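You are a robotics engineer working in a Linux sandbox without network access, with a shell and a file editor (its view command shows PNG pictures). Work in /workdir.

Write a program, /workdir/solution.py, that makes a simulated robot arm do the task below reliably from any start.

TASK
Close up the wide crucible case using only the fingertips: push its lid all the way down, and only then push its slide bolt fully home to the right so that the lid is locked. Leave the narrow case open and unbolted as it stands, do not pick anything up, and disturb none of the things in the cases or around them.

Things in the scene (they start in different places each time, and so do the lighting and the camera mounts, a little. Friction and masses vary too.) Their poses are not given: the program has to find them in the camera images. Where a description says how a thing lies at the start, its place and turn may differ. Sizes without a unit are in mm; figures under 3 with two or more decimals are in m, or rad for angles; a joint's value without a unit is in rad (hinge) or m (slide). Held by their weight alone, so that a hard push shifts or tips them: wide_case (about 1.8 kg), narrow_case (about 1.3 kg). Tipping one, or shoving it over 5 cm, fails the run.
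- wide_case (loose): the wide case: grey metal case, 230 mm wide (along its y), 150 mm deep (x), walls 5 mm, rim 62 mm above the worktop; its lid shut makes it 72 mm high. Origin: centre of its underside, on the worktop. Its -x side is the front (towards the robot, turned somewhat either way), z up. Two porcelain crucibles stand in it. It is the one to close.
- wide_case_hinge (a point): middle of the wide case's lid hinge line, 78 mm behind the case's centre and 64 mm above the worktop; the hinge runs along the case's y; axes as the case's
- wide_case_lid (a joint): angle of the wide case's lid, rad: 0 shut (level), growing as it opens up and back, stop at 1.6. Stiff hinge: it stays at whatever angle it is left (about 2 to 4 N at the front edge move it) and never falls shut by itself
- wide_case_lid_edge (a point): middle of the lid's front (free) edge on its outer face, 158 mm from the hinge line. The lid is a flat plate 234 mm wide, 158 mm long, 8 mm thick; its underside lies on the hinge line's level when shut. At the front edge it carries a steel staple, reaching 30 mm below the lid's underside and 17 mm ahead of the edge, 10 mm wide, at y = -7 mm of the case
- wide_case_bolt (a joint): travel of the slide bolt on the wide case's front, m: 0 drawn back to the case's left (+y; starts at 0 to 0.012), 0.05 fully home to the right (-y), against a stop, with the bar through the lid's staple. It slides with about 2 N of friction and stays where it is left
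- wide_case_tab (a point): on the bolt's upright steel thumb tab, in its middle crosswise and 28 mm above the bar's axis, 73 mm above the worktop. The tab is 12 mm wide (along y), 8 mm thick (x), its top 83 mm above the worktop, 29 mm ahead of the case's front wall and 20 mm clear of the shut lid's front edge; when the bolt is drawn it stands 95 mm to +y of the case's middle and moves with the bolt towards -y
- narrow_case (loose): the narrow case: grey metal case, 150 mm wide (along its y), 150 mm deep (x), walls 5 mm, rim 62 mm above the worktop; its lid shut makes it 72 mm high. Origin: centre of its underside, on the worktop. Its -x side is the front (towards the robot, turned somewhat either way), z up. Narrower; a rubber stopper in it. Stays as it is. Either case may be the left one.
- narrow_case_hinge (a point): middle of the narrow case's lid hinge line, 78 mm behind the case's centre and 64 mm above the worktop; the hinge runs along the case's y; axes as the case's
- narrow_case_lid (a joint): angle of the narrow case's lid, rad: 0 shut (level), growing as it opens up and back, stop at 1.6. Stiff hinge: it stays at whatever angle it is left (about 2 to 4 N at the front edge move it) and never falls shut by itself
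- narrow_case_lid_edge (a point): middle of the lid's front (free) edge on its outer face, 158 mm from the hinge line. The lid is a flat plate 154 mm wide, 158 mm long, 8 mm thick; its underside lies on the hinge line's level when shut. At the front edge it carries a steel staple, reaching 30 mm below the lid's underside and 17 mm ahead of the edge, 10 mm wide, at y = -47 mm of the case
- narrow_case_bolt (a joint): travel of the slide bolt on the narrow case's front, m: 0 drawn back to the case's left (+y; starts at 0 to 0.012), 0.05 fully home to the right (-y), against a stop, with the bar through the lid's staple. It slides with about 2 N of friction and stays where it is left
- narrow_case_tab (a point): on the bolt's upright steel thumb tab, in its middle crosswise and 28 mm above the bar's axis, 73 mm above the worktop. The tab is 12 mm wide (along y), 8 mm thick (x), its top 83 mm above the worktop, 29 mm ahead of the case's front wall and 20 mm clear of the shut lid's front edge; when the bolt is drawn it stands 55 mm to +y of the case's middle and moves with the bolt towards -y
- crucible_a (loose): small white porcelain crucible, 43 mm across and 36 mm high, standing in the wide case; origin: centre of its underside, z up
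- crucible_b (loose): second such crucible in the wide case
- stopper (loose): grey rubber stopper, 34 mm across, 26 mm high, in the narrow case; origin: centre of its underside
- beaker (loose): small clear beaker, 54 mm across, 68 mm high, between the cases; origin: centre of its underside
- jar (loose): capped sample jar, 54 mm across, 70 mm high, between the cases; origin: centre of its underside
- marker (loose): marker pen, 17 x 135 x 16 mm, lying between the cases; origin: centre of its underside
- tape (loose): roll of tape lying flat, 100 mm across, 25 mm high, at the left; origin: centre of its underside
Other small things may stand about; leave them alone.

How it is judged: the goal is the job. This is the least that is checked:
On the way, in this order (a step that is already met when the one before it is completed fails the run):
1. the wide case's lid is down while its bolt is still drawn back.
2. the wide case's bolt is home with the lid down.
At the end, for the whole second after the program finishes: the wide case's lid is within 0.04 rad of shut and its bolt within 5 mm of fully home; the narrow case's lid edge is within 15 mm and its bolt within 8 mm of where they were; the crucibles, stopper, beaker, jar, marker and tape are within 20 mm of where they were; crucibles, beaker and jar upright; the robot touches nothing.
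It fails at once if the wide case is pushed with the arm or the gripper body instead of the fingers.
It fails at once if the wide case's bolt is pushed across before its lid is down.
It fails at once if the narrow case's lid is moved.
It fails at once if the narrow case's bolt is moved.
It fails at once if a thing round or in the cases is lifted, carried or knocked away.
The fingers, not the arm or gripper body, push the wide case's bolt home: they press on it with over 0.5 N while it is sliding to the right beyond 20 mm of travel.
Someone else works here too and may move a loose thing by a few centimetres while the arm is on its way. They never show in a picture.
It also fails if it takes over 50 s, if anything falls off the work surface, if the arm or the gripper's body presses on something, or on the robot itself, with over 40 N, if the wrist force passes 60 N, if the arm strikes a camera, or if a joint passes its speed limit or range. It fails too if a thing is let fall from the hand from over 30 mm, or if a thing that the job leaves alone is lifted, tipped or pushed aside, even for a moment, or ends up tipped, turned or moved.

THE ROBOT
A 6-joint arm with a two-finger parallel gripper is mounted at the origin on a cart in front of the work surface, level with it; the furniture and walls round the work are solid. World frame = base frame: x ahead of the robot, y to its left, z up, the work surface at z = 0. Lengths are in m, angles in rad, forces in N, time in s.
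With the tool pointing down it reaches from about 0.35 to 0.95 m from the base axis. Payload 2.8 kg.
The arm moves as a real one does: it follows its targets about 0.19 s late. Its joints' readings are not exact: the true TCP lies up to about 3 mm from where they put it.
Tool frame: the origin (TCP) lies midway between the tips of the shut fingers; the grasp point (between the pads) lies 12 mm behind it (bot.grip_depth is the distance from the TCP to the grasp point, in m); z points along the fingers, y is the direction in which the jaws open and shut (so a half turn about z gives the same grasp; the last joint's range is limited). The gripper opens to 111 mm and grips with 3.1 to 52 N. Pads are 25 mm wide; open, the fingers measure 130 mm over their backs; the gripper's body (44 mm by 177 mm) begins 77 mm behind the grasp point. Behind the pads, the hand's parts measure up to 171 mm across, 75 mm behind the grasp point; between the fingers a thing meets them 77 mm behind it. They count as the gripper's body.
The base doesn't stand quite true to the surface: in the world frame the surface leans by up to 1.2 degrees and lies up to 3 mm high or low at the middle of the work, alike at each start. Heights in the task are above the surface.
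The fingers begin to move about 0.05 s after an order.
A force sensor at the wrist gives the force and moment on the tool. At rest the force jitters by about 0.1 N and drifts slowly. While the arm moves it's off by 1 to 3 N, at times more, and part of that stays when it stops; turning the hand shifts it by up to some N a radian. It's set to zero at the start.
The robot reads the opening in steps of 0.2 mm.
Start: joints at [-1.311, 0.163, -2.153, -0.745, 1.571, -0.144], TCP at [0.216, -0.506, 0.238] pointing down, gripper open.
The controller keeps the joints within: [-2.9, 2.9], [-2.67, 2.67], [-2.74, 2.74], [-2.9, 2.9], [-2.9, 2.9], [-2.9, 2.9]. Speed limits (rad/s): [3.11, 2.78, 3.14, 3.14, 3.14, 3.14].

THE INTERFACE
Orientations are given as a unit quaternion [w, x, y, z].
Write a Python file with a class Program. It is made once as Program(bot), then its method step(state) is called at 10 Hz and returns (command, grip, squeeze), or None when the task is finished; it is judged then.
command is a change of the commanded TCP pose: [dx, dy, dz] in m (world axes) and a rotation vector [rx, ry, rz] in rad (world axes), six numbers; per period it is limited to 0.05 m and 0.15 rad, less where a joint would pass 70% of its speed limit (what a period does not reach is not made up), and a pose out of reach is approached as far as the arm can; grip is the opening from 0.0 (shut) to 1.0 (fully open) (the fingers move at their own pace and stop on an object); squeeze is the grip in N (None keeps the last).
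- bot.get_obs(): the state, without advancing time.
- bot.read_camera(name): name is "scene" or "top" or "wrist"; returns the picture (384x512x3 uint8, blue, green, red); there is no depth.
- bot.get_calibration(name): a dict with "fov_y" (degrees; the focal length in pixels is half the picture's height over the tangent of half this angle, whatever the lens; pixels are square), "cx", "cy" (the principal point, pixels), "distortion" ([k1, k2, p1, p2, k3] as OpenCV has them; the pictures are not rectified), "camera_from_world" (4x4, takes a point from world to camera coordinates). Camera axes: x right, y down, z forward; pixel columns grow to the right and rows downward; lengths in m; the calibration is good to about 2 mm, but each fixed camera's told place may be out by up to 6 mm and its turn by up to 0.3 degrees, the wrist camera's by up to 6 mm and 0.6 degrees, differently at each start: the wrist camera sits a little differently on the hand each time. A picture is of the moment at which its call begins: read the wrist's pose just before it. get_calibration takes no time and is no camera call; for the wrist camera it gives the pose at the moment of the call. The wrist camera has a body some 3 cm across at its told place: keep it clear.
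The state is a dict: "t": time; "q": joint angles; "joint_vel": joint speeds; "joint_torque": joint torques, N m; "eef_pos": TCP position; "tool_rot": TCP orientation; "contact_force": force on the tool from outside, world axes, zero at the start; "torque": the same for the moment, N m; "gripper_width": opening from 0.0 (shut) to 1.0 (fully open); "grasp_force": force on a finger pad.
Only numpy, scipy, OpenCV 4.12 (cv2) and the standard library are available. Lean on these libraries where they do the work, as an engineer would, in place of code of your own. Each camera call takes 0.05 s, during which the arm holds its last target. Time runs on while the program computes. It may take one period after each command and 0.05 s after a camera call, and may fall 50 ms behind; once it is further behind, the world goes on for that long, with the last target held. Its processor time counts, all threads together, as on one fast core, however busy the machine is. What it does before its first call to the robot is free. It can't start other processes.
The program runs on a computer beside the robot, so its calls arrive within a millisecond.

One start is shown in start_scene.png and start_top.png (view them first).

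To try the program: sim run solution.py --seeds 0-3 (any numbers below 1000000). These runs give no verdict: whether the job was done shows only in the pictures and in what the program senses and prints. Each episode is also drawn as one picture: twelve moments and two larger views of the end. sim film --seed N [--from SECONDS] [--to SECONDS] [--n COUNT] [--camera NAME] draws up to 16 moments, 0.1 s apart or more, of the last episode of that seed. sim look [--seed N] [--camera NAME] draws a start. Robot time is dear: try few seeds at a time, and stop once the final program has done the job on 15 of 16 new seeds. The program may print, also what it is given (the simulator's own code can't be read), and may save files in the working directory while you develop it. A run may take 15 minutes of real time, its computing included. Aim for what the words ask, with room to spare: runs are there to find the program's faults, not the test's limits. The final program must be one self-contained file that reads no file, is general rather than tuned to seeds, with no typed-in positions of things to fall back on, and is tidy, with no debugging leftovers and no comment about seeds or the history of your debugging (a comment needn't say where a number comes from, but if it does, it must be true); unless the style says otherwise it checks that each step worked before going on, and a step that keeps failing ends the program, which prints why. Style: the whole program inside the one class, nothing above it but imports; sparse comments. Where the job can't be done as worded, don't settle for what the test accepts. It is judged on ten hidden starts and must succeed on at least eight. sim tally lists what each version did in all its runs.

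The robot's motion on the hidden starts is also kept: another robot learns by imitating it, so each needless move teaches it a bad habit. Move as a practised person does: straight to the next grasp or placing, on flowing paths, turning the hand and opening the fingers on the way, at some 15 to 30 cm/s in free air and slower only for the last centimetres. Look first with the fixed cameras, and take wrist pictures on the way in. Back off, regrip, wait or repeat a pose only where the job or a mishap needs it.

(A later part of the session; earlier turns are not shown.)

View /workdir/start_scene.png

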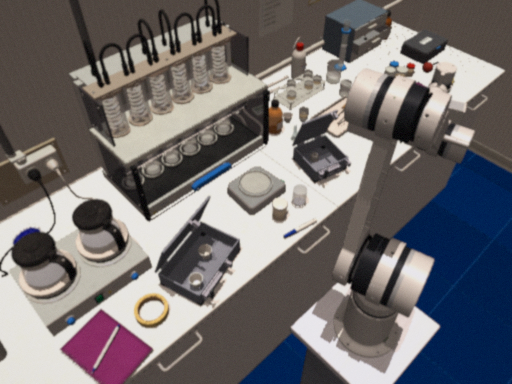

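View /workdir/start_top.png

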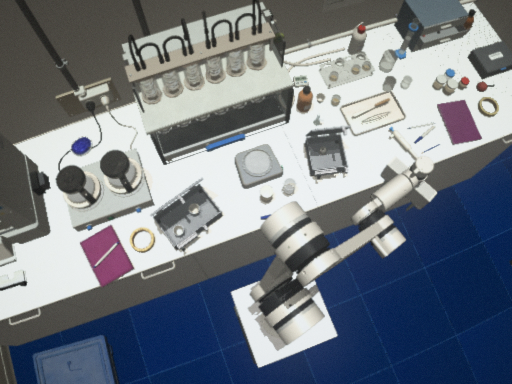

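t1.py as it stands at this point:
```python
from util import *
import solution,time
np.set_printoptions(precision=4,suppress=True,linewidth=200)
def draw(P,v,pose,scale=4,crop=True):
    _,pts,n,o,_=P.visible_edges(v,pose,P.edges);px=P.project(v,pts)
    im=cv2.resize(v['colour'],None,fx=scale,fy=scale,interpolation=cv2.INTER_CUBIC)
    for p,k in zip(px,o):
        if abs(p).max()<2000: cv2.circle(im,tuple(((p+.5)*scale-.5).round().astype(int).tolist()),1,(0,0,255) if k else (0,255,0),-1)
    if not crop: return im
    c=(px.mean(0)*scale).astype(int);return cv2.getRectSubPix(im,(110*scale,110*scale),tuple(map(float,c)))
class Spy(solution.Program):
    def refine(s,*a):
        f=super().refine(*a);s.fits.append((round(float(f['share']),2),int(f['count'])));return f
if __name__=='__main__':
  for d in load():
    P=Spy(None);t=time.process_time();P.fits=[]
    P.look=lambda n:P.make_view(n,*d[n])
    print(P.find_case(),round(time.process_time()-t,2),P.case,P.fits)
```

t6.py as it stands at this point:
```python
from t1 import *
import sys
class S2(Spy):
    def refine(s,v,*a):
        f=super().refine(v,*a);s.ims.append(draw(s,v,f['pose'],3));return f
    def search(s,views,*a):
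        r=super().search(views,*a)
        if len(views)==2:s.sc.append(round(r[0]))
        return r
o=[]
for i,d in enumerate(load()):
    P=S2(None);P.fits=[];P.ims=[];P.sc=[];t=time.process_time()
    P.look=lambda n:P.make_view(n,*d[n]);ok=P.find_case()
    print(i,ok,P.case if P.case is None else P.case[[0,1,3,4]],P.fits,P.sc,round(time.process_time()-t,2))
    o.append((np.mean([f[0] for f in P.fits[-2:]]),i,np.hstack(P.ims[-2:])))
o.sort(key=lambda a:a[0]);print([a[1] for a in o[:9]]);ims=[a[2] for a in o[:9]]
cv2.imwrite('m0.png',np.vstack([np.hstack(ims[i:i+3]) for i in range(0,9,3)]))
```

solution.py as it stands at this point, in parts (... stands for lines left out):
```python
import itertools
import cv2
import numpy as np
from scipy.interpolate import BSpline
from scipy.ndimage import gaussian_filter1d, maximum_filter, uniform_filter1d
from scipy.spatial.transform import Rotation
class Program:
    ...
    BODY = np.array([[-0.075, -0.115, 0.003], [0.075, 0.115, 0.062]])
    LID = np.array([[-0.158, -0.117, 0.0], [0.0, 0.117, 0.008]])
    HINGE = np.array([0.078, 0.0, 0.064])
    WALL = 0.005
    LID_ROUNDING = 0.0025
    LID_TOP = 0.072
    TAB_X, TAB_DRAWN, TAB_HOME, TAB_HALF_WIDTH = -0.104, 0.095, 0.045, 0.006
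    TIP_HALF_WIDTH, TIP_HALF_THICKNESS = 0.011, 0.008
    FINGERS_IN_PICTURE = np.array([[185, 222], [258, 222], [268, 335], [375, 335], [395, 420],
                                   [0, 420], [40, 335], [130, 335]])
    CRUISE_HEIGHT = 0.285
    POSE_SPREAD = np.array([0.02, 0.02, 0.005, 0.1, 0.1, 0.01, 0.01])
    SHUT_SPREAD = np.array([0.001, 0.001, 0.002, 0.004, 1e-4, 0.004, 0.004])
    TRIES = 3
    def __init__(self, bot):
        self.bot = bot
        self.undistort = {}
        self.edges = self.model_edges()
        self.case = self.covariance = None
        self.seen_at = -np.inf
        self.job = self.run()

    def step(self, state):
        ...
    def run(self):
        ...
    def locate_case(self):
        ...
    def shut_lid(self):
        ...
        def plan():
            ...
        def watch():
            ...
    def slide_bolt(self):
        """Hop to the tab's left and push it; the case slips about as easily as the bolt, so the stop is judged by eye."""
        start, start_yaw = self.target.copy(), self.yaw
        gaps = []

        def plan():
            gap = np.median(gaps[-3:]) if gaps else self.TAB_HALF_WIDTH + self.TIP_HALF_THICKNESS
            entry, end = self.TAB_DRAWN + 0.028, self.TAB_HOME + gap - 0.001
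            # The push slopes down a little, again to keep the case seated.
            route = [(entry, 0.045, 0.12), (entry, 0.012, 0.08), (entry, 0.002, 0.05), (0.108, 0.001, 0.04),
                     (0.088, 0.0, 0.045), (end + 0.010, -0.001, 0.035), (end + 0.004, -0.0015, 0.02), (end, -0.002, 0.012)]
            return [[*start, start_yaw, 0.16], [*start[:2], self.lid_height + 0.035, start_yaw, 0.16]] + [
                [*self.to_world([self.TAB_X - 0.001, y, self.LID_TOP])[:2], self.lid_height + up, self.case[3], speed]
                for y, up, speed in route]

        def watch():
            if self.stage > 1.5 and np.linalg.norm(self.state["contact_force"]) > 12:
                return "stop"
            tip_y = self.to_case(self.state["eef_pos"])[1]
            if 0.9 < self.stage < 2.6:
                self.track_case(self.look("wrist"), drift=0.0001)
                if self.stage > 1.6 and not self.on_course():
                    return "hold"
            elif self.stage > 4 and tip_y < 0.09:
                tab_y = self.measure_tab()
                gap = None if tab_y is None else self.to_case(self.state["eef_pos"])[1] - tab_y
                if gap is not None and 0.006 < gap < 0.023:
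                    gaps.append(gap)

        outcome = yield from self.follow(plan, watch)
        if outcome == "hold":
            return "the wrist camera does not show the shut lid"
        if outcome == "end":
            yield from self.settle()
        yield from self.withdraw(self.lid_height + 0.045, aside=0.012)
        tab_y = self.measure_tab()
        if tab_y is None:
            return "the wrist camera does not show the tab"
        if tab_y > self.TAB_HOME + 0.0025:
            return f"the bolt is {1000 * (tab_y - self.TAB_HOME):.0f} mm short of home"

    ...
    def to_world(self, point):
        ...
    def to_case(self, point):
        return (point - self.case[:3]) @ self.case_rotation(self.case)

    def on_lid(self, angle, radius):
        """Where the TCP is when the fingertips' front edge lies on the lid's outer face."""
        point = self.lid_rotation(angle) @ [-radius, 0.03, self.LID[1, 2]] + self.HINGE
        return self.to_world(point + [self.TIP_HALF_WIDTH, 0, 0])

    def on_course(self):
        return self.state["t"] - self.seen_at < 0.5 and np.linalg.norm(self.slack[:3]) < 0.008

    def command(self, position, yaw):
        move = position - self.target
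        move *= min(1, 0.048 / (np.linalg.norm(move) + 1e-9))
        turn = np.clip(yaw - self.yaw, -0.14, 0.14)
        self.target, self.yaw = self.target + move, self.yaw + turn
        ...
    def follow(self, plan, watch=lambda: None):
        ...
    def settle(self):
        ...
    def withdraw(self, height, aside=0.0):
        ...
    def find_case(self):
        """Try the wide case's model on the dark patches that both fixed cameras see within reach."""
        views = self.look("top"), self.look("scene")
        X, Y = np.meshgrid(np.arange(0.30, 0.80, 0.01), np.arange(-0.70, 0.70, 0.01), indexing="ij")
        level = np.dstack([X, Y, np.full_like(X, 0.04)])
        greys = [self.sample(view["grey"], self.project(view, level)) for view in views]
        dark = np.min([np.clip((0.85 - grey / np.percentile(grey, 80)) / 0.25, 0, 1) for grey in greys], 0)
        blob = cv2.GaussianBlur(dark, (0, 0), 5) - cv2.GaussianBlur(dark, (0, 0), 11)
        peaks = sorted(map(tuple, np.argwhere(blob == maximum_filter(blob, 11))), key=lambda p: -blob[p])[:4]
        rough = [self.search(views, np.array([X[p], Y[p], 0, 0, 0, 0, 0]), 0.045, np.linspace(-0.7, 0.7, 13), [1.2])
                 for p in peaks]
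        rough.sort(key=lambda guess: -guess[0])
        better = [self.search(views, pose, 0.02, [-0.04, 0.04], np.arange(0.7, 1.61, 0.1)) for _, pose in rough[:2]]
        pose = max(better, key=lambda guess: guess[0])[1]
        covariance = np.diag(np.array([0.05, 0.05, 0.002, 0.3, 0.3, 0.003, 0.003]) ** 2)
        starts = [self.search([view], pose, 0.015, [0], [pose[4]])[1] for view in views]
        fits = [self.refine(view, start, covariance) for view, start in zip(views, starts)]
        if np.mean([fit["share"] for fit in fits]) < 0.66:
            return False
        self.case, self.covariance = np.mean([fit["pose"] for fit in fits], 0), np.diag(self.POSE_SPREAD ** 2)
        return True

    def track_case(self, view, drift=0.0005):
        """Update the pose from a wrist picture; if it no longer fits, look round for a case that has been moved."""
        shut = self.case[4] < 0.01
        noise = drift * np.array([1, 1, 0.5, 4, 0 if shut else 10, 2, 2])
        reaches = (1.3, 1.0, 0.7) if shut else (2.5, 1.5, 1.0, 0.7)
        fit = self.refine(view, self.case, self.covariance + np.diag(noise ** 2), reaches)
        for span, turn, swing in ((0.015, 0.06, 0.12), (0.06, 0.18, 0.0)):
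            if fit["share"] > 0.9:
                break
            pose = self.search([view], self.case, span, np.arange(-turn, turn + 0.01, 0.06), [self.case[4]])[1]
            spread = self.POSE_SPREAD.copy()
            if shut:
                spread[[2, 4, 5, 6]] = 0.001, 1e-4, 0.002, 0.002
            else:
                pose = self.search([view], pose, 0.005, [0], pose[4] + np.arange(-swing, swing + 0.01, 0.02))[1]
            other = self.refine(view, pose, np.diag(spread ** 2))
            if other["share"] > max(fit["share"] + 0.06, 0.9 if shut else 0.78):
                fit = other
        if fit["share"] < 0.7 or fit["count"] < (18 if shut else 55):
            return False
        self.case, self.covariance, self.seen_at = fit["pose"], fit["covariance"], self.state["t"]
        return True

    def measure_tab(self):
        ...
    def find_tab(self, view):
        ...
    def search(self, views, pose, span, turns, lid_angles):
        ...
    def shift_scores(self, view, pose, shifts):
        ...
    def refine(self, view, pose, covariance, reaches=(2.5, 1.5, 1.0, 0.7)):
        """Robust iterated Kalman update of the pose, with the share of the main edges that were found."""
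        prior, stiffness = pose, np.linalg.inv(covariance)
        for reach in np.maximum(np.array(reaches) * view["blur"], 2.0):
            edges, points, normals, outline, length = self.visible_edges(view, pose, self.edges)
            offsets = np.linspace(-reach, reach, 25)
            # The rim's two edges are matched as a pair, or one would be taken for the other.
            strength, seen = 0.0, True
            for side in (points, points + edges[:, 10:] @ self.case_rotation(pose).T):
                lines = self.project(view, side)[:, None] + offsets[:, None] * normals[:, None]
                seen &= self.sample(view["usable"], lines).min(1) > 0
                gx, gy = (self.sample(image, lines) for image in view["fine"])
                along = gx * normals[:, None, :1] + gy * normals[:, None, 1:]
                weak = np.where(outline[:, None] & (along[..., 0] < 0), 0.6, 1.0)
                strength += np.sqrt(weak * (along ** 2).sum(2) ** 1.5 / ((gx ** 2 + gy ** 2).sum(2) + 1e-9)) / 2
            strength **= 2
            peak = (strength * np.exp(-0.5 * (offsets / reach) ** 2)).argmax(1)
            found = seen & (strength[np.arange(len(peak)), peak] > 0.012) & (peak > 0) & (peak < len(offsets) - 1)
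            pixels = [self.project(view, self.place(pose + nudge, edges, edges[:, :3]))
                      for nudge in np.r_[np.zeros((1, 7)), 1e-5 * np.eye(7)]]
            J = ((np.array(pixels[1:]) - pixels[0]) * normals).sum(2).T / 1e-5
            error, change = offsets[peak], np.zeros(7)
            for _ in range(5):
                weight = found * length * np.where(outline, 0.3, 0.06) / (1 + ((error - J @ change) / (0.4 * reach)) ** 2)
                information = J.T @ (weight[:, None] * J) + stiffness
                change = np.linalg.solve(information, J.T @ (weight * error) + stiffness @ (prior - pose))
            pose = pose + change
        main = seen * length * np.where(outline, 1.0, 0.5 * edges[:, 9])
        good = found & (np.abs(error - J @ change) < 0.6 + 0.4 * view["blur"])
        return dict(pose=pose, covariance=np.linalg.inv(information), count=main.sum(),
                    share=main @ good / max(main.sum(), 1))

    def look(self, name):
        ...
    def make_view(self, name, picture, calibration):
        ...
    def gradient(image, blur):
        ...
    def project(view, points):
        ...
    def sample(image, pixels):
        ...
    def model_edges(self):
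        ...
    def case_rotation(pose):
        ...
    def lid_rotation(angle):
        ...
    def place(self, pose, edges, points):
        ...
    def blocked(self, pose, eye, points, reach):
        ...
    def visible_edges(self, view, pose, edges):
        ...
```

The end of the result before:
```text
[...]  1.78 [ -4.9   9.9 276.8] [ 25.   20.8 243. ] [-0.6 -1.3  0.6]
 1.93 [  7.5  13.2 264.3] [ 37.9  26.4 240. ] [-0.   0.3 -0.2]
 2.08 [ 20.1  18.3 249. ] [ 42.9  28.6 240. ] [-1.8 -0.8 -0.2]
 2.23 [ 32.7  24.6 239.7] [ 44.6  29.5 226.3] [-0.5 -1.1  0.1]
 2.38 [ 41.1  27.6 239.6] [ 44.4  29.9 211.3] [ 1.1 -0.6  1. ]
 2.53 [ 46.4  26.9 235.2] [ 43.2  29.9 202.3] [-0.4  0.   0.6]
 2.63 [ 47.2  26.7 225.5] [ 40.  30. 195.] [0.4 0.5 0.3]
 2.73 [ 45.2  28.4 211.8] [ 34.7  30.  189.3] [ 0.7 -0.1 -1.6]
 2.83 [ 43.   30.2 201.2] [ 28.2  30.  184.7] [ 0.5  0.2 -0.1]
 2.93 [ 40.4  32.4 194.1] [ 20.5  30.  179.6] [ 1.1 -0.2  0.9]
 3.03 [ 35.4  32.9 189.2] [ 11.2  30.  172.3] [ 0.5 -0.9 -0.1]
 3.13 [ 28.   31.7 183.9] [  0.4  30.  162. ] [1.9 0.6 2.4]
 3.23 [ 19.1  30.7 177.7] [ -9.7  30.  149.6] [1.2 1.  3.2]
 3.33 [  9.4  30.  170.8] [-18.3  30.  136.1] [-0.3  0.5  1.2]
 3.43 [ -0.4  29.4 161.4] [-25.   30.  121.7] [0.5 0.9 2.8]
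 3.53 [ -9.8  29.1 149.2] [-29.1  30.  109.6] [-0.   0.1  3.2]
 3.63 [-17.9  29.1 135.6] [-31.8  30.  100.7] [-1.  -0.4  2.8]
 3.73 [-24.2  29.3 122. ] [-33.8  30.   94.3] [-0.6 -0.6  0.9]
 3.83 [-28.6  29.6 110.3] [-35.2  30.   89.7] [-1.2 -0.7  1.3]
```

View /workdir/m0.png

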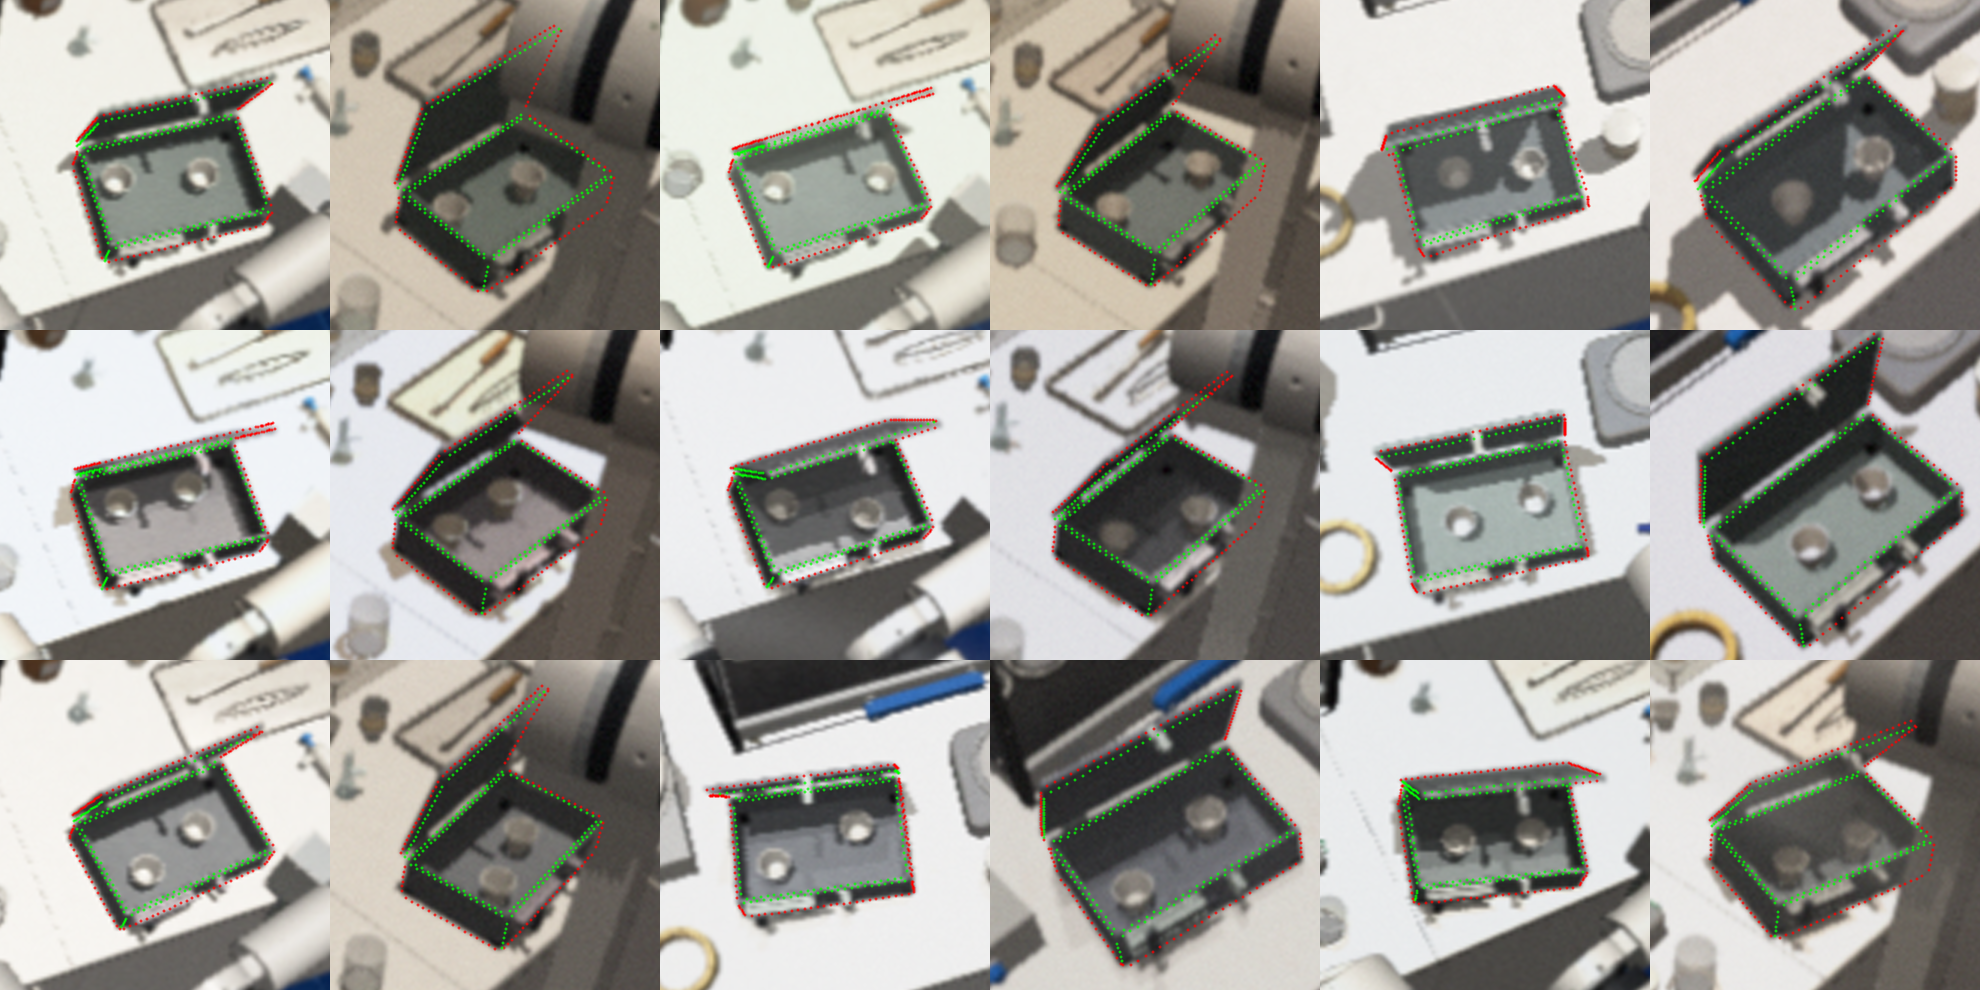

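```bash
cd /workdir; python3 - <<'E'
s=open('solution.py').read()
a=s.index("        better = [self.search(views");b=s.index("    def track_case")
s=s[:a]+'''        score, pose = max((self.fit_fixed(views, pose) for _, pose in rough[:2]), key=lambda guess: guess[0])
        if score < 30:
            return False
        self.case, self.covariance = pose, np.diag(self.POSE_SPREAD ** 2)
        return True

    def fit_fixed(self, views, pose):
        """(score, pose) of a rough guess once fitted to each fixed camera; the arm may hide part of it from one."""
        pose = self.search(views, pose, 0.03, [-0.07, 0, 0.07], np.arange(0.8, 1.61, 0.1))[1]
        covariance = np.diag(np.array([0.05, 0.05, 0.002, 0.3, 0.3, 0.003, 0.003]) ** 2)
        score, fits = 0.0, []
        for view in views:
            fits.append(self.refine(view, self.search([view], pose, 0.015, [0], [pose[4]])[1], covariance))
            score += self.search([view], fits[-1]["pose"], 0.005, [0], [fits[-1]["pose"][4]])[0]
        return score, np.average([fit["pose"] for fit in fits], 0, [fit["share"] ** 3 + 1e-6 for fit in fits])

'''+s[b:]
open('solution.py','w').write(s)
E
cat > t6.py <<'E'
from t1 import *
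class S2(Spy):
    def fit_fixed(s,*a):
        r=super().fit_fixed(*a);s.sc.append(round(r[0]));return r
for i,d in enumerate(load()):
    P=S2(None);P.fits=[];P.sc=[];t=time.process_time()
    P.look=lambda n:P.make_view(n,*d[n]);ok=P.find_case()
    print(i,ok,P.case if P.case is None else P.case[[0,1,3,4]],[f[0] for f in P.fits],P.sc,round(time.process_time()-t,2))
E
OMP_NUM_THREADS=1 python3 t6.py
```

```text
0 True [ 0.4902 -0.3846  0.1793  1.2344] [0.93, 0.89, 0.65, 0.61] [70, 24] 0.55
1 True [0.4847 0.143  0.2161 1.3796] [0.87, 0.82, 0.51, 0.53] [68, 17] 0.44
2 True [ 0.463  -0.4809  0.1117  1.3133] [0.83, 0.74, 0.52, 0.55] [55, 18] 0.48
3 True [ 0.5932  0.1466 -0.0009  1.2332] [0.8, 0.82, 0.59, 0.66] [56, 27] 0.48
4 True [ 0.4496 -0.4603 -0.0213  1.1424] [0.76, 0.71, 0.51, 0.57] [53, 19] 0.49
5 True [ 0.4932  0.1933 -0.4613  1.2815] [0.88, 0.87, 0.46, 0.72] [65, 22] 0.47
6 True [0.4391 0.1902 0.069  1.1153] [0.88, 0.89, 0.58, 0.66] [59, 25] 0.47
7 True [ 0.4669 -0.4253 -0.3026  1.0033] [0.88, 0.68, 0.5, 0.55] [49, 18] 0.44
8 True [0.4899 0.183  0.3388 1.2914] [0.87, 0.85, 0.51, 0.71] [69, 26] 0.4
9 True [ 0.466  -0.4338  0.0943  1.407 ] [0.89, 0.86, 0.59, 0.7] [71, 29] 0.55
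10 True [ 0.4899  0.1229 -0.1102  1.1014] [0.8, 0.86, 0.58, 0.5] [55, 19] 0.55
11 True [ 0.5195  0.1433 -0.1131  1.0831] [0.89, 0.86, 0.6, 0.57] [60, 25] 0.53
12 True [ 0.4702 -0.3589 -0.0095  1.3941] [0.88, 0.89, 0.57, 0.63] [74, 17] 0.55
13 True [ 0.4812 -0.3771 -0.524   1.1276] [0.81, 0.91, 0.51, 0.6] [62, 14] 0.54
14 True [ 0.4612 -0.3848  0.1932  1.1046] [0.85, 0.86, 0.48, 0.64] [59, 23] 0.53
15 True [ 0.5215  0.1204 -0.0193  1.0795] [0.85, 0.86, 0.59, 0.64] [62, 21] 0.53
16 True [ 0.4467 -0.4624 -0.0846  1.3534] [0.81, 0.51, 0.47, 0.58] [49, 22] 0.5
17 True [ 0.6119  0.1618 -0.0892  1.1928] [0.83, 0.8, 0.58, 0.56] [61, 22] 0.46
18 True [0.5268 0.1459 0.0514 1.2035] [0.83, 0.87, 0.51, 0.64] [59, 28] 0.46
19 True [ 0.4817 -0.425   0.1418  1.0774] [0.9, 0.73, 0.53, 0.59] [52, 15] 0.5
20 True [ 0.4321 -0.4345 -0.0004  1.0884] [0.86, 0.69, 0.48, 0.59] [49, 22] 0.57
21 True [0.5413 0.1498 0.3406 1.2276] [0.85, 0.83, 0.63, 0.55] [59, 14] 0.57
22 True [ 0.5537  0.1691 -0.0412  1.105 ] [0.83, 0.87, 0.63, 0.6] [71, 22] 0.58
23 True [ 0.529  -0.3516 -0.0437  1.1984] [0.88, 0.86, 0.46, 0.64] [66, 17] 0.56
24 True [ 0.5602  0.185  -0.3138  1.2169] [0.87, 0.86, 0.49, 0.61] [66, 22] 0.54
25 True [ 0.4831  0.1906 -0.1676  1.1972] [0.91, 0.83, 0.47, 0.51] [81, 21] 0.5
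26 True [ 0.4619  0.1415 -0.0428  1.0688] [0.83, 0.84, 0.54, 0.56] [53, 24] 0.51
27 True [ 0.4985 -0.3839 -0.0357  1.2867] [0.84, 0.89, 0.53, 0.58] [65, 20] 0.53
28 True [ 0.5032 -0.3826  0.1372  1.1909] [0.86, 0.88, 0.44, 0.59] [65, 8] 0.54
29 True [ 0.4847 -0.3828  0.3027  1.3559] [0.81, 0.84, 0.27, 0.62] [60, 16] 0.52
30 True [0.5614 0.1194 0.0698 1.0705] [0.87, 0.88, 0.59, 0.54] [57, 18] 0.52
31 True [ 0.4604 -0.4751 -0.006   1.2008] [0.81, 0.65, 0.6, 0.61] [50, 19] 0.53
32 True [0.5473 0.151  0.1407 1.3894] [0.84, 0.85, 0.59, 0.77] [71, 28] 0.53
33 True [ 0.5156 -0.3933  0.1772  1.3168] [0.87, 0.89, 0.49, 0.61] [61, 19] 0.54
34 True [ 0.4605  0.1327 -0.0405  1.3366] [0.73, 0.84, 0.59, 0.69] [64, 21] 0.55
35 True [ 0.507  -0.4064 -0.2061  1.1929] [0.85, 0.9, 0.5, 0.6] [65, 14] 0.54
36 True [ 0.5101 -0.3844 -0.0465  1.1295] [0.95, 0.87, 0.47, 0.53] [68, 19] 0.54
37 True [ 0.4631  0.155  -0.0266  1.3015] [0.87, 0.88, 0.63, 0.59] [67, 22] 0.53
38 True [0.5314 0.1271 0.5079 1.2107] [0.69, 0.84, 0.48, 0.64] [50, 22] 0.55
39 True [ 0.4646  0.1674 -0.0729  1.2069] [0.84, 0.82, 0.54, 0.65] [64, 21] 0.56
40 True [0.52   0.2047 0.5111 1.2626] [0.88, 0.83, 0.57, 0.63] [65, 26] 0.56
41 True [0.4732 0.2138 0.2783 1.0182] [0.87, 0.86, 0.67, 0.61] [55, 27] 0.56
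42 True [0.4973 0.2142 0.4192 1.119 ] [0.83, 0.86, 0.69, 0.65] [67, 24] 0.57
43 True [ 0.5344  0.1536 -0.1257  1.1838] [0.88, 0.86, 0.54, 0.66] [71, 24] 0.57
44 True [ 0.5708  0.1691 -0.1571  1.1843] [0.79, 0.8, 0.55, 0.58] [69, 26] 0.58
45 True [0.529  0.125  0.0503 1.229 ] [0.8, 0.87, 0.51, 0.6] [66, 32] 0.56
46 True [0.5424 0.1547 0.0293 1.2494] [0.77, 0.87, 0.62, 0.58] [50, 21] 0.57
```

```bash
cd /workdir; python3 - <<'E'
s=open('solution.py').read()
def rep(a,b):
    global s
    assert a in s,a
    s=s.replace(a,b)
rep("if score < 30:","if score < 35:")
rep("-blob[p])[:4]","-blob[p])[:5]")
rep('''        self.case = self.covariance = None
        self.seen_at = -np.inf
''','''        self.state = self.target = self.yaw = None
        self.case = self.covariance = self.lid_height = None
        self.seen_at, self.stage, self.slack = -np.inf, 0.0, np.zeros(4)
''')
rep('''"""Hop to the tab's left and push it; the case slips about as easily as the bolt, so the stop is judged by eye."""''',
'''"""Hop to the tab's left and push it. The case slips almost as easily as the bolt, so home is judged by eye."""''')
rep('''            route = [(entry, 0.045, 0.12), (entry, 0.012, 0.08), (entry, 0.002, 0.05), (0.108, 0.001, 0.04),
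                     (0.088, 0.0, 0.045), (end + 0.010, -0.001, 0.035), (end + 0.004, -0.0015, 0.02), (end, -0.002, 0.012)]
''','''            route = [(entry, 0.045, 0.12), (entry, 0.012, 0.08), (entry, 0.002, 0.05),
                     (0.108, 0.001, 0.04), (0.088, 0.0, 0.045),
                     (end + 0.010, -0.001, 0.035), (end + 0.004, -0.0015, 0.02), (end, -0.002, 0.012)]
''')
rep('''                weight = found * length * np.where(outline, 0.3, 0.06) / (1 + ((error - J @ change) / (0.4 * reach)) ** 2)
''','''                weight = trust / (1 + ((error - J @ change) / (0.4 * reach)) ** 2)
''')
rep('''            for _ in range(5):
''','''            trust = found * length * np.where(outline, 0.3, 0.06)
            for _ in range(5):
''')
rep('''    def on_course(self):
''','''    def on_course(self):
        """Whether the case was just seen and the hand has caught up with where it is."""
''')
open('solution.py','w').write(s)
E
awk 'length>120{print FILENAME": "FNR}' solution.py; sed -n 1,290p solution.py; sim run solution.py --seeds 1000-1015 | tee final.txt | grep -v drawn
```

```text
solution.py: 397
import itertools

import cv2
import numpy as np
from scipy.interpolate import BSpline
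from scipy.ndimage import gaussian_filter1d, maximum_filter, uniform_filter1d
from scipy.spatial.transform import Rotation


class Program:
    """Shuts the wide case's lid with the closed fingertips, then slides its bolt home.

    The case's pose is [x, y, z, yaw, lid angle, roll, pitch]; sizes are in the case's frame.
    """

    BODY = np.array([[-0.075, -0.115, 0.003], [0.075, 0.115, 0.062]])
    LID = np.array([[-0.158, -0.117, 0.0], [0.0, 0.117, 0.008]])
    HINGE = np.array([0.078, 0.0, 0.064])
    WALL = 0.005
    LID_ROUNDING = 0.0025
    LID_TOP = 0.072
    TAB_X, TAB_DRAWN, TAB_HOME, TAB_HALF_WIDTH = -0.104, 0.095, 0.045, 0.006

    TIP_HALF_WIDTH, TIP_HALF_THICKNESS = 0.011, 0.008
    FINGERS_IN_PICTURE = np.array([[185, 222], [258, 222], [268, 335], [375, 335], [395, 420],
                                   [0, 420], [40, 335], [130, 335]])
    CRUISE_HEIGHT = 0.285
    POSE_SPREAD = np.array([0.02, 0.02, 0.005, 0.1, 0.1, 0.01, 0.01])
    SHUT_SPREAD = np.array([0.001, 0.001, 0.002, 0.004, 1e-4, 0.004, 0.004])
    TRIES = 3

    def __init__(self, bot):
        self.bot = bot
        self.undistort = {}
        self.edges = self.model_edges()
        self.state = self.target = self.yaw = None
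        self.case = self.covariance = self.lid_height = None
        self.seen_at, self.stage, self.slack = -np.inf, 0.0, np.zeros(4)
        self.job = self.run()

    def step(self, state):
        self.state = state
        return next(self.job, None)

    # ---- the job ----

    def run(self):
        self.target = np.array(self.state["eef_pos"])
        forward = Rotation.from_quat(self.state["tool_rot"], scalar_first=True).apply([1, 0, 0])
        self.yaw = np.arctan2(forward[1], forward[0])
        for action in (self.locate_case, self.shut_lid, self.slide_bolt):
            for _ in range(self.TRIES):
                fault = yield from action()
                if fault is None:
                    break
                print(f"{action.__name__}: {fault}")
            else:
                print(f"Giving up: {action.__name__} failed {self.TRIES} times.")
                return
        print("The lid is shut and the bolt is home.")

    def locate_case(self):
        if not self.find_case():
            yield from self.settle()
            return "the fixed cameras do not show the wide case"

    def shut_lid(self):
        """Fly over the lid, hook down behind it and sweep it shut, until it stops on the rim."""
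        start, start_yaw = self.target.copy(), self.yaw

        def plan():
            yaw, clear = self.case[3], self.case[4] + 0.16
            behind = self.on_lid(clear, 0.146)
            above = np.r_[behind[:2], self.CRUISE_HEIGHT]
            across = np.r_[above[:2] - start[:2], 0]
            near = above - across * min(0.5, 0.08 / (np.linalg.norm(across) + 1e-9))
            points = [[*start, start_yaw, 0.3],
                      [*(start + 0.2 * across)[:2], self.CRUISE_HEIGHT, 0.8 * start_yaw + 0.2 * yaw, 0.3],
                      [*near, yaw, 0.2], [*above, yaw, 0.12], [*behind, yaw, 0.10]]
            # Spiralling in towards the hinge makes the tips' friction press the case onto the worktop.
            sweep = zip(np.linspace(max(clear - 0.1, 0.26), 0.25, 8), np.linspace(0.136, 0.126, 8),
                        [0.07, 0.11, 0.16, 0.16, 0.16, 0.16, 0.16, 0.12])
            points += [[*self.on_lid(angle, radius), yaw, speed] for angle, radius, speed in sweep]
            shut = self.on_lid(0, 0.126)
            return points + [[*(shut + [0, 0, up]), yaw, speed]
                             for up, speed in ((0.012, 0.03), (0.009, 0.01), (0.007, 0.01), (-0.014, 0.01))]

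        def watch():
            force, tcp = self.state["contact_force"], self.state["eef_pos"]
            if np.linalg.norm(force) > 16 or (self.to_case(tcp)[2] < 0.095 and force[2] > 9):
                return "stop"
            if self.stage < 3.3 and np.linalg.norm((tcp - self.on_lid(self.case[4], 0.158))[:2]) < 0.2:
                self.track_case(self.look("wrist"))
            if 2.3 < self.stage < 3.3 and not self.on_course():
                return "hold"

        outcome = yield from self.follow(plan, watch)
        if outcome == "stop" and abs(self.to_case(self.state["eef_pos"])[2] - self.LID_TOP) < 0.012:
            self.lid_height = self.state["eef_pos"][2]
            self.case[4] = 0
            self.covariance = np.diag(self.SHUT_SPREAD ** 2)
            return None
        yield from self.withdraw(self.CRUISE_HEIGHT)
        yield from self.settle()
        self.case = self.search([self.look("wrist")], self.case, 0.03, [0], np.arange(0.05, 1.61, 0.03))[1]
        self.covariance = np.diag(self.POSE_SPREAD ** 2)
        return {"stop": "the fingers were stopped before the lid was down",
                "hold": "the wrist camera does not show the case",
                "end": "the fingers did not feel the lid land"}[outcome]

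    def slide_bolt(self):
        """Hop to the tab's left and push it. The case slips almost as easily as the bolt, so home is judged by eye."""
        start, start_yaw = self.target.copy(), self.yaw
        gaps = []

        def plan():
            gap = np.median(gaps[-3:]) if gaps else self.TAB_HALF_WIDTH + self.TIP_HALF_THICKNESS
            entry, end = self.TAB_DRAWN + 0.028, self.TAB_HOME + gap - 0.001
            # The push slopes down a little, again to keep the case seated.
            route = [(entry, 0.045, 0.12), (entry, 0.012, 0.08), (entry, 0.002, 0.05),
                     (0.108, 0.001, 0.04), (0.088, 0.0, 0.045),
                     (end + 0.010, -0.001, 0.035), (end + 0.004, -0.0015, 0.02), (end, -0.002, 0.012)]
            return [[*start, start_yaw, 0.16], [*start[:2], self.lid_height + 0.035, start_yaw, 0.16]] + [
                [*self.to_world([self.TAB_X - 0.001, y, self.LID_TOP])[:2], self.lid_height + up, self.case[3], speed]
                for y, up, speed in route]

        def watch():
            if self.stage > 1.5 and np.linalg.norm(self.state["contact_force"]) > 12:
                return "stop"
            tip_y = self.to_case(self.state["eef_pos"])[1]
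            if 0.9 < self.stage < 2.6:
                self.track_case(self.look("wrist"), drift=0.0001)
                if self.stage > 1.6 and not self.on_course():
                    return "hold"
            elif self.stage > 4 and tip_y < 0.09:
                tab_y = self.measure_tab()
                gap = None if tab_y is None else self.to_case(self.state["eef_pos"])[1] - tab_y
                if gap is not None and 0.006 < gap < 0.023:
                    gaps.append(gap)

        outcome = yield from self.follow(plan, watch)
        if outcome == "hold":
            return "the wrist camera does not show the shut lid"
        if outcome == "end":
            yield from self.settle()
        yield from self.withdraw(self.lid_height + 0.045, aside=0.012)
        tab_y = self.measure_tab()
        if tab_y is None:
            return "the wrist camera does not show the tab"
        if tab_y > self.TAB_HOME + 0.0025:
            return f"the bolt is {1000 * (tab_y - self.TAB_HOME):.0f} mm short of home"

    # ---- motion ----

    def to_world(self, point):
        return self.case[:3] + self.case_rotation(self.case) @ point

    def to_case(self, point):
        return (point - self.case[:3]) @ self.case_rotation(self.case)

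    def on_lid(self, angle, radius):
        """Where the TCP is when the fingertips' front edge lies on the lid's outer face."""
        point = self.lid_rotation(angle) @ [-radius, 0.03, self.LID[1, 2]] + self.HINGE
        return self.to_world(point + [self.TIP_HALF_WIDTH, 0, 0])

    def on_course(self):
        """Whether the case was just seen and the hand has caught up with where it is."""
        return self.state["t"] - self.seen_at < 0.5 and np.linalg.norm(self.slack[:3]) < 0.008

    def command(self, position, yaw):
        move = position - self.target
        move *= min(1, 0.048 / (np.linalg.norm(move) + 1e-9))
        turn = np.clip(yaw - self.yaw, -0.14, 0.14)
        self.target, self.yaw = self.target + move, self.yaw + turn
        return np.r_[move, 0, 0, turn], 0.0, 20.0

    def follow(self, plan, watch=lambda: None):
        """Run along the spline over plan()'s [x, y, z, yaw, speed] points, laid out anew each period.

        self.stage runs from k - 1 to k while rounding point k. watch() may answer "hold" or "stop".
        Returns "end", "stop", or "hold" if held for too long.
        """
        self.stage, self.slack = 0.0, np.zeros(4)
        here, speed, held = np.r_[self.target, self.yaw], 0.0, 0.0
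        while True:
            order = watch()
            if order == "stop" or held > 1.5:
                return order or "hold"
            points = np.array(plan())
            last = len(points) - 2
            curve = BSpline(np.r_[0, 0, 0:last + 1, last, last], points, 2)
            stages = np.linspace(self.stage, last, 400)
            path = curve(stages)
            way = np.r_[0, np.cumsum(np.linalg.norm(np.diff(path[:, :3], axis=0), axis=1))]
            dt = 0.1 + min(self.bot.get_obs()["t"] - self.state["t"], 0.05)
            allowed = np.sqrt(path[:, 4] ** 2 + 2 * 0.4 * np.maximum(way - speed * dt, 0)).min()
            speed = min(max(speed + (-0.6 if order else 0.6) * dt, 0), allowed)
            held = held + dt if order else 0.0
            # A shift of the plan is taken up over a few periods.
            self.slack = here - path[0, :4]
            self.slack *= 1 - min(0.6, 0.014 / (np.linalg.norm(self.slack[:3]) + 1e-9))
            self.stage = np.interp(speed * dt, way, stages)
            here = curve(self.stage)[:4] + self.slack
            yield self.command(here[:3], here[3])
            if self.stage >= last:
                return "end"

    def settle(self):
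        for _ in range(2):
            yield self.command(self.target, self.yaw)

    def withdraw(self, height, aside=0.0):
        start, yaw = self.target.copy(), self.yaw
        beside = start + aside * self.case_rotation(self.case)[:, 1] + [0, 0, 0.001]
        yield from self.follow(lambda: [[*start, yaw, 0.08], [*beside, yaw, 0.15], [*beside[:2], height, yaw, 0.06]])

    # ---- finding the case ----

    def find_case(self):
        """Try the wide case's model on the dark patches that both fixed cameras see within reach."""
        views = self.look("top"), self.look("scene")
        X, Y = np.meshgrid(np.arange(0.30, 0.80, 0.01), np.arange(-0.70, 0.70, 0.01), indexing="ij")
        level = np.dstack([X, Y, np.full_like(X, 0.04)])
        greys = [self.sample(view["grey"], self.project(view, level)) for view in views]
        dark = np.min([np.clip((0.85 - grey / np.percentile(grey, 80)) / 0.25, 0, 1) for grey in greys], 0)
        blob = cv2.GaussianBlur(dark, (0, 0), 5) - cv2.GaussianBlur(dark, (0, 0), 11)
        peaks = sorted(map(tuple, np.argwhere(blob == maximum_filter(blob, 11))), key=lambda p: -blob[p])[:5]
        rough = [self.search(views, np.array([X[p], Y[p], 0, 0, 0, 0, 0]), 0.045, np.linspace(-0.7, 0.7, 13), [1.2])
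                 for p in peaks]
        rough.sort(key=lambda guess: -guess[0])
        score, pose = max((self.fit_fixed(views, pose) for _, pose in rough[:2]), key=lambda guess: guess[0])
        if score < 35:
            return False
        self.case, self.covariance = pose, np.diag(self.POSE_SPREAD ** 2)
        return True

    def fit_fixed(self, views, pose):
        """(score, pose) of a rough guess once fitted to each fixed camera; the arm may hide part of it from one."""
        pose = self.search(views, pose, 0.03, [-0.07, 0, 0.07], np.arange(0.8, 1.61, 0.1))[1]
        covariance = np.diag(np.array([0.05, 0.05, 0.002, 0.3, 0.3, 0.003, 0.003]) ** 2)
        score, fits = 0.0, []
        for view in views:
            fits.append(self.refine(view, self.search([view], pose, 0.015, [0], [pose[4]])[1], covariance))
            score += self.search([view], fits[-1]["pose"], 0.005, [0], [fits[-1]["pose"][4]])[0]
        return score, np.average([fit["pose"] for fit in fits], 0, [fit["share"] ** 3 + 1e-6 for fit in fits])

    def track_case(self, view, drift=0.0005):
        """Update the pose from a wrist picture; if it no longer fits, look round for a case that has been moved."""
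        shut = self.case[4] < 0.01
        noise = drift * np.array([1, 1, 0.5, 4, 0 if shut else 10, 2, 2])
        reaches = (1.3, 1.0, 0.7) if shut else (2.5, 1.5, 1.0, 0.7)
        fit = self.refine(view, self.case, self.covariance + np.diag(noise ** 2), reaches)
        for span, turn, swing in ((0.015, 0.06, 0.12), (0.06, 0.18, 0.0)):
            if fit["share"] > 0.9:
                break
            pose = self.search([view], self.case, span, np.arange(-turn, turn + 0.01, 0.06), [self.case[4]])[1]
            spread = self.POSE_SPREAD.copy()
            if shut:
                spread[[2, 4, 5, 6]] = 0.001, 1e-4, 0.002, 0.002
            else:
                pose = self.search([view], pose, 0.005, [0], pose[4] + np.arange(-swing, swing + 0.01, 0.02))[1]
            other = self.refine(view, pose, np.diag(spread ** 2))
            if other["share"] > max(fit["share"] + 0.06, 0.9 if shut else 0.78):
                fit = other
        if fit["share"] < 0.7 or fit["count"] < (18 if shut else 55):
            return False
        self.case, self.covariance, self.seen_at = fit["pose"], fit["covariance"], self.state["t"]
        return True

    def measure_tab(self):
        """The tab's y in the case's frame from a new wrist picture, or None."""
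        view = self.look("wrist")
        if not self.track_case(view) and self.state["t"] - self.seen_at > 3:
            return None
        return self.find_tab(view)

    def find_tab(self, view):
        """The tab is a dark upright post; its right edge is the one the fingers never hide."""
        pitch = 0.00025
        ys = np.arange(0.02, 0.12, pitch)
        Z, Y = np.meshgrid(np.linspace(0.048, 0.078, 16), ys, indexing="ij")
        points = np.dstack([np.full_like(Y, self.TAB_X), Y, Z]) @ self.case_rotation(self.case).T + self.case[:3]
        level = np.log(self.sample(view["colour"], self.project(view, points)).max(2) + 15.0)
        edge = np.percentile(-gaussian_filter1d(level, 2, order=1), 35, axis=0) * 5
        half = round(self.TAB_HALF_WIDTH / pitch)
        inside = np.roll(uniform_filter1d(level.mean(0), 2 * half - 6), -half)
        best = (edge - 0.5 * inside)[half:-3 * half].argmax() + half
        if edge[best] < 0.12:
            return None
        return ys[best] + self.TAB_HALF_WIDTH
seed 1000: ran (12.11 s, 0.36 s of it while the program computed)
  peaks (forces smoothed over 0.04 s; joint_speed as a share of its limit): {'wrist_N': 17.91, 'joint_speed': 0.16}
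  printed:
    The lid is shut and the bolt is home.
seed 1001: ran (12.87 s, 0.27 s of it while the program computed)
  peaks (forces smoothed over 0.04 s; joint_speed as a share of its limit): {'wrist_N': 27.22, 'joint_speed': 0.21}
  printed:
    The lid is shut and the bolt is home.
seed 1002: ran (16.54 s, 0.19 s of it while the program computed)
  peaks (forces smoothed over 0.04 s; joint_speed as a share of its limit): {'wrist_N': 18.99, 'joint_speed': 0.22}
  printed:
    slide_bolt: the wrist camera does not show the tab
    slide_bolt: the wrist camera does not show the shut lid
    slide_bolt: the wrist camera does not show the shut lid
    Giving up: slide_bolt failed 3 times.
seed 1003: ran (13.32 s, 0.33 s of it while the program computed)
  peaks (forces smoothed over 0.04 s; joint_speed as a share of its limit): {'wrist_N': 22.0, 'joint_speed': 0.2}
  printed:
    The lid is shut and the bolt is home.
seed 1004: ran (14.22 s, 0.47 s of it while the program computed)
  peaks (forces smoothed over 0.04 s; joint_speed as a share of its limit): {'wrist_N': 27.5, 'joint_speed': 0.21}
  printed:
    The lid is shut and the bolt is home.
seed 1005: ran (13.55 s, 0.25 s of it while the program computed)
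  peaks (forces smoothed over 0.04 s; joint_speed as a share of its limit): {'wrist_N': 23.41, 'joint_speed': 0.21}
  printed:
    The lid is shut and the bolt is home.
seed 1006: ran (11.26 s, 0.46 s of it while the program computed)
  peaks (forces smoothed over 0.04 s; joint_speed as a share of its limit): {'wrist_N': 16.11, 'joint_speed': 0.21}
  printed:
    The lid is shut and the bolt is home.
seed 1007: ran (11.72 s, 0.23 s of it while the program computed)
  peaks (forces smoothed over 0.04 s; joint_speed as a share of its limit): {'wrist_N': 23.38, 'joint_speed': 0.22}
  printed:
    The lid is shut and the bolt is home.
seed 1008: ran (11.84 s, 0.24 s of it while the program computed)
  peaks (forces smoothed over 0.04 s; joint_speed as a share of its limit): {'wrist_N': 17.98, 'joint_speed': 0.3}
  printed:
    The lid is shut and the bolt is home.
seed 1009: ran (13.52 s, 0.33 s of it while the program computed)
  peaks (forces smoothed over 0.04 s; joint_speed as a share of its limit): {'wrist_N': 28.99, 'joint_speed': 0.19}
  printed:
    The lid is shut and the bolt is home.
seed 1010: ran (10.84 s, 0.24 s of it while the program computed)
  peaks (forces smoothed over 0.04 s; joint_speed as a share of its limit): {'wrist_N': 27.99, 'joint_speed': 0.29}
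  printed:
    The lid is shut and the bolt is home.
seed 1011: ran (11.67 s, 0.23 s of it while the program computed)
  peaks (forces smoothed over 0.04 s; joint_speed as a share of its limit): {'wrist_N': 19.59, 'joint_speed': 0.21}
  printed:
    The lid is shut and the bolt is home.
seed 1012: ran (17.92 s, 0.27 s of it while the program computed)
  peaks (forces smoothed over 0.04 s; joint_speed as a share of its limit): {'wrist_N': 2.62, 'joint_speed': 0.2}
  printed:
    shut_lid: the wrist camera does not show the case
    shut_lid: the fingers did not feel the lid land
    shut_lid: the wrist camera does not show the case
    Giving up: shut_lid failed 3 times.
seed 1013: ran (13.32 s, 0.33 s of it while the program computed)
  peaks (forces smoothed over 0.04 s; joint_speed as a share of its limit): {'wrist_N': 24.55, 'joint_speed': 0.21}
  printed:
    The lid is shut and the bolt is home.
seed 1014: ran (11.82 s, 0.32 s of it while the program computed)
  peaks (forces smoothed over 0.04 s; joint_speed as a share of its limit): {'wrist_N': 21.67, 'joint_speed': 0.27}
  printed:
    The lid is shut and the bolt is home.
seed 1015: ran (11.8 s, 0.25 s of it while the program computed)
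  peaks (forces smoothed over 0.04 s; joint_speed as a share of its limit): {'wrist_N': 21.0, 'joint_speed': 0.28}
  printed:
    The lid is shut and the bolt is home.
16 run
```

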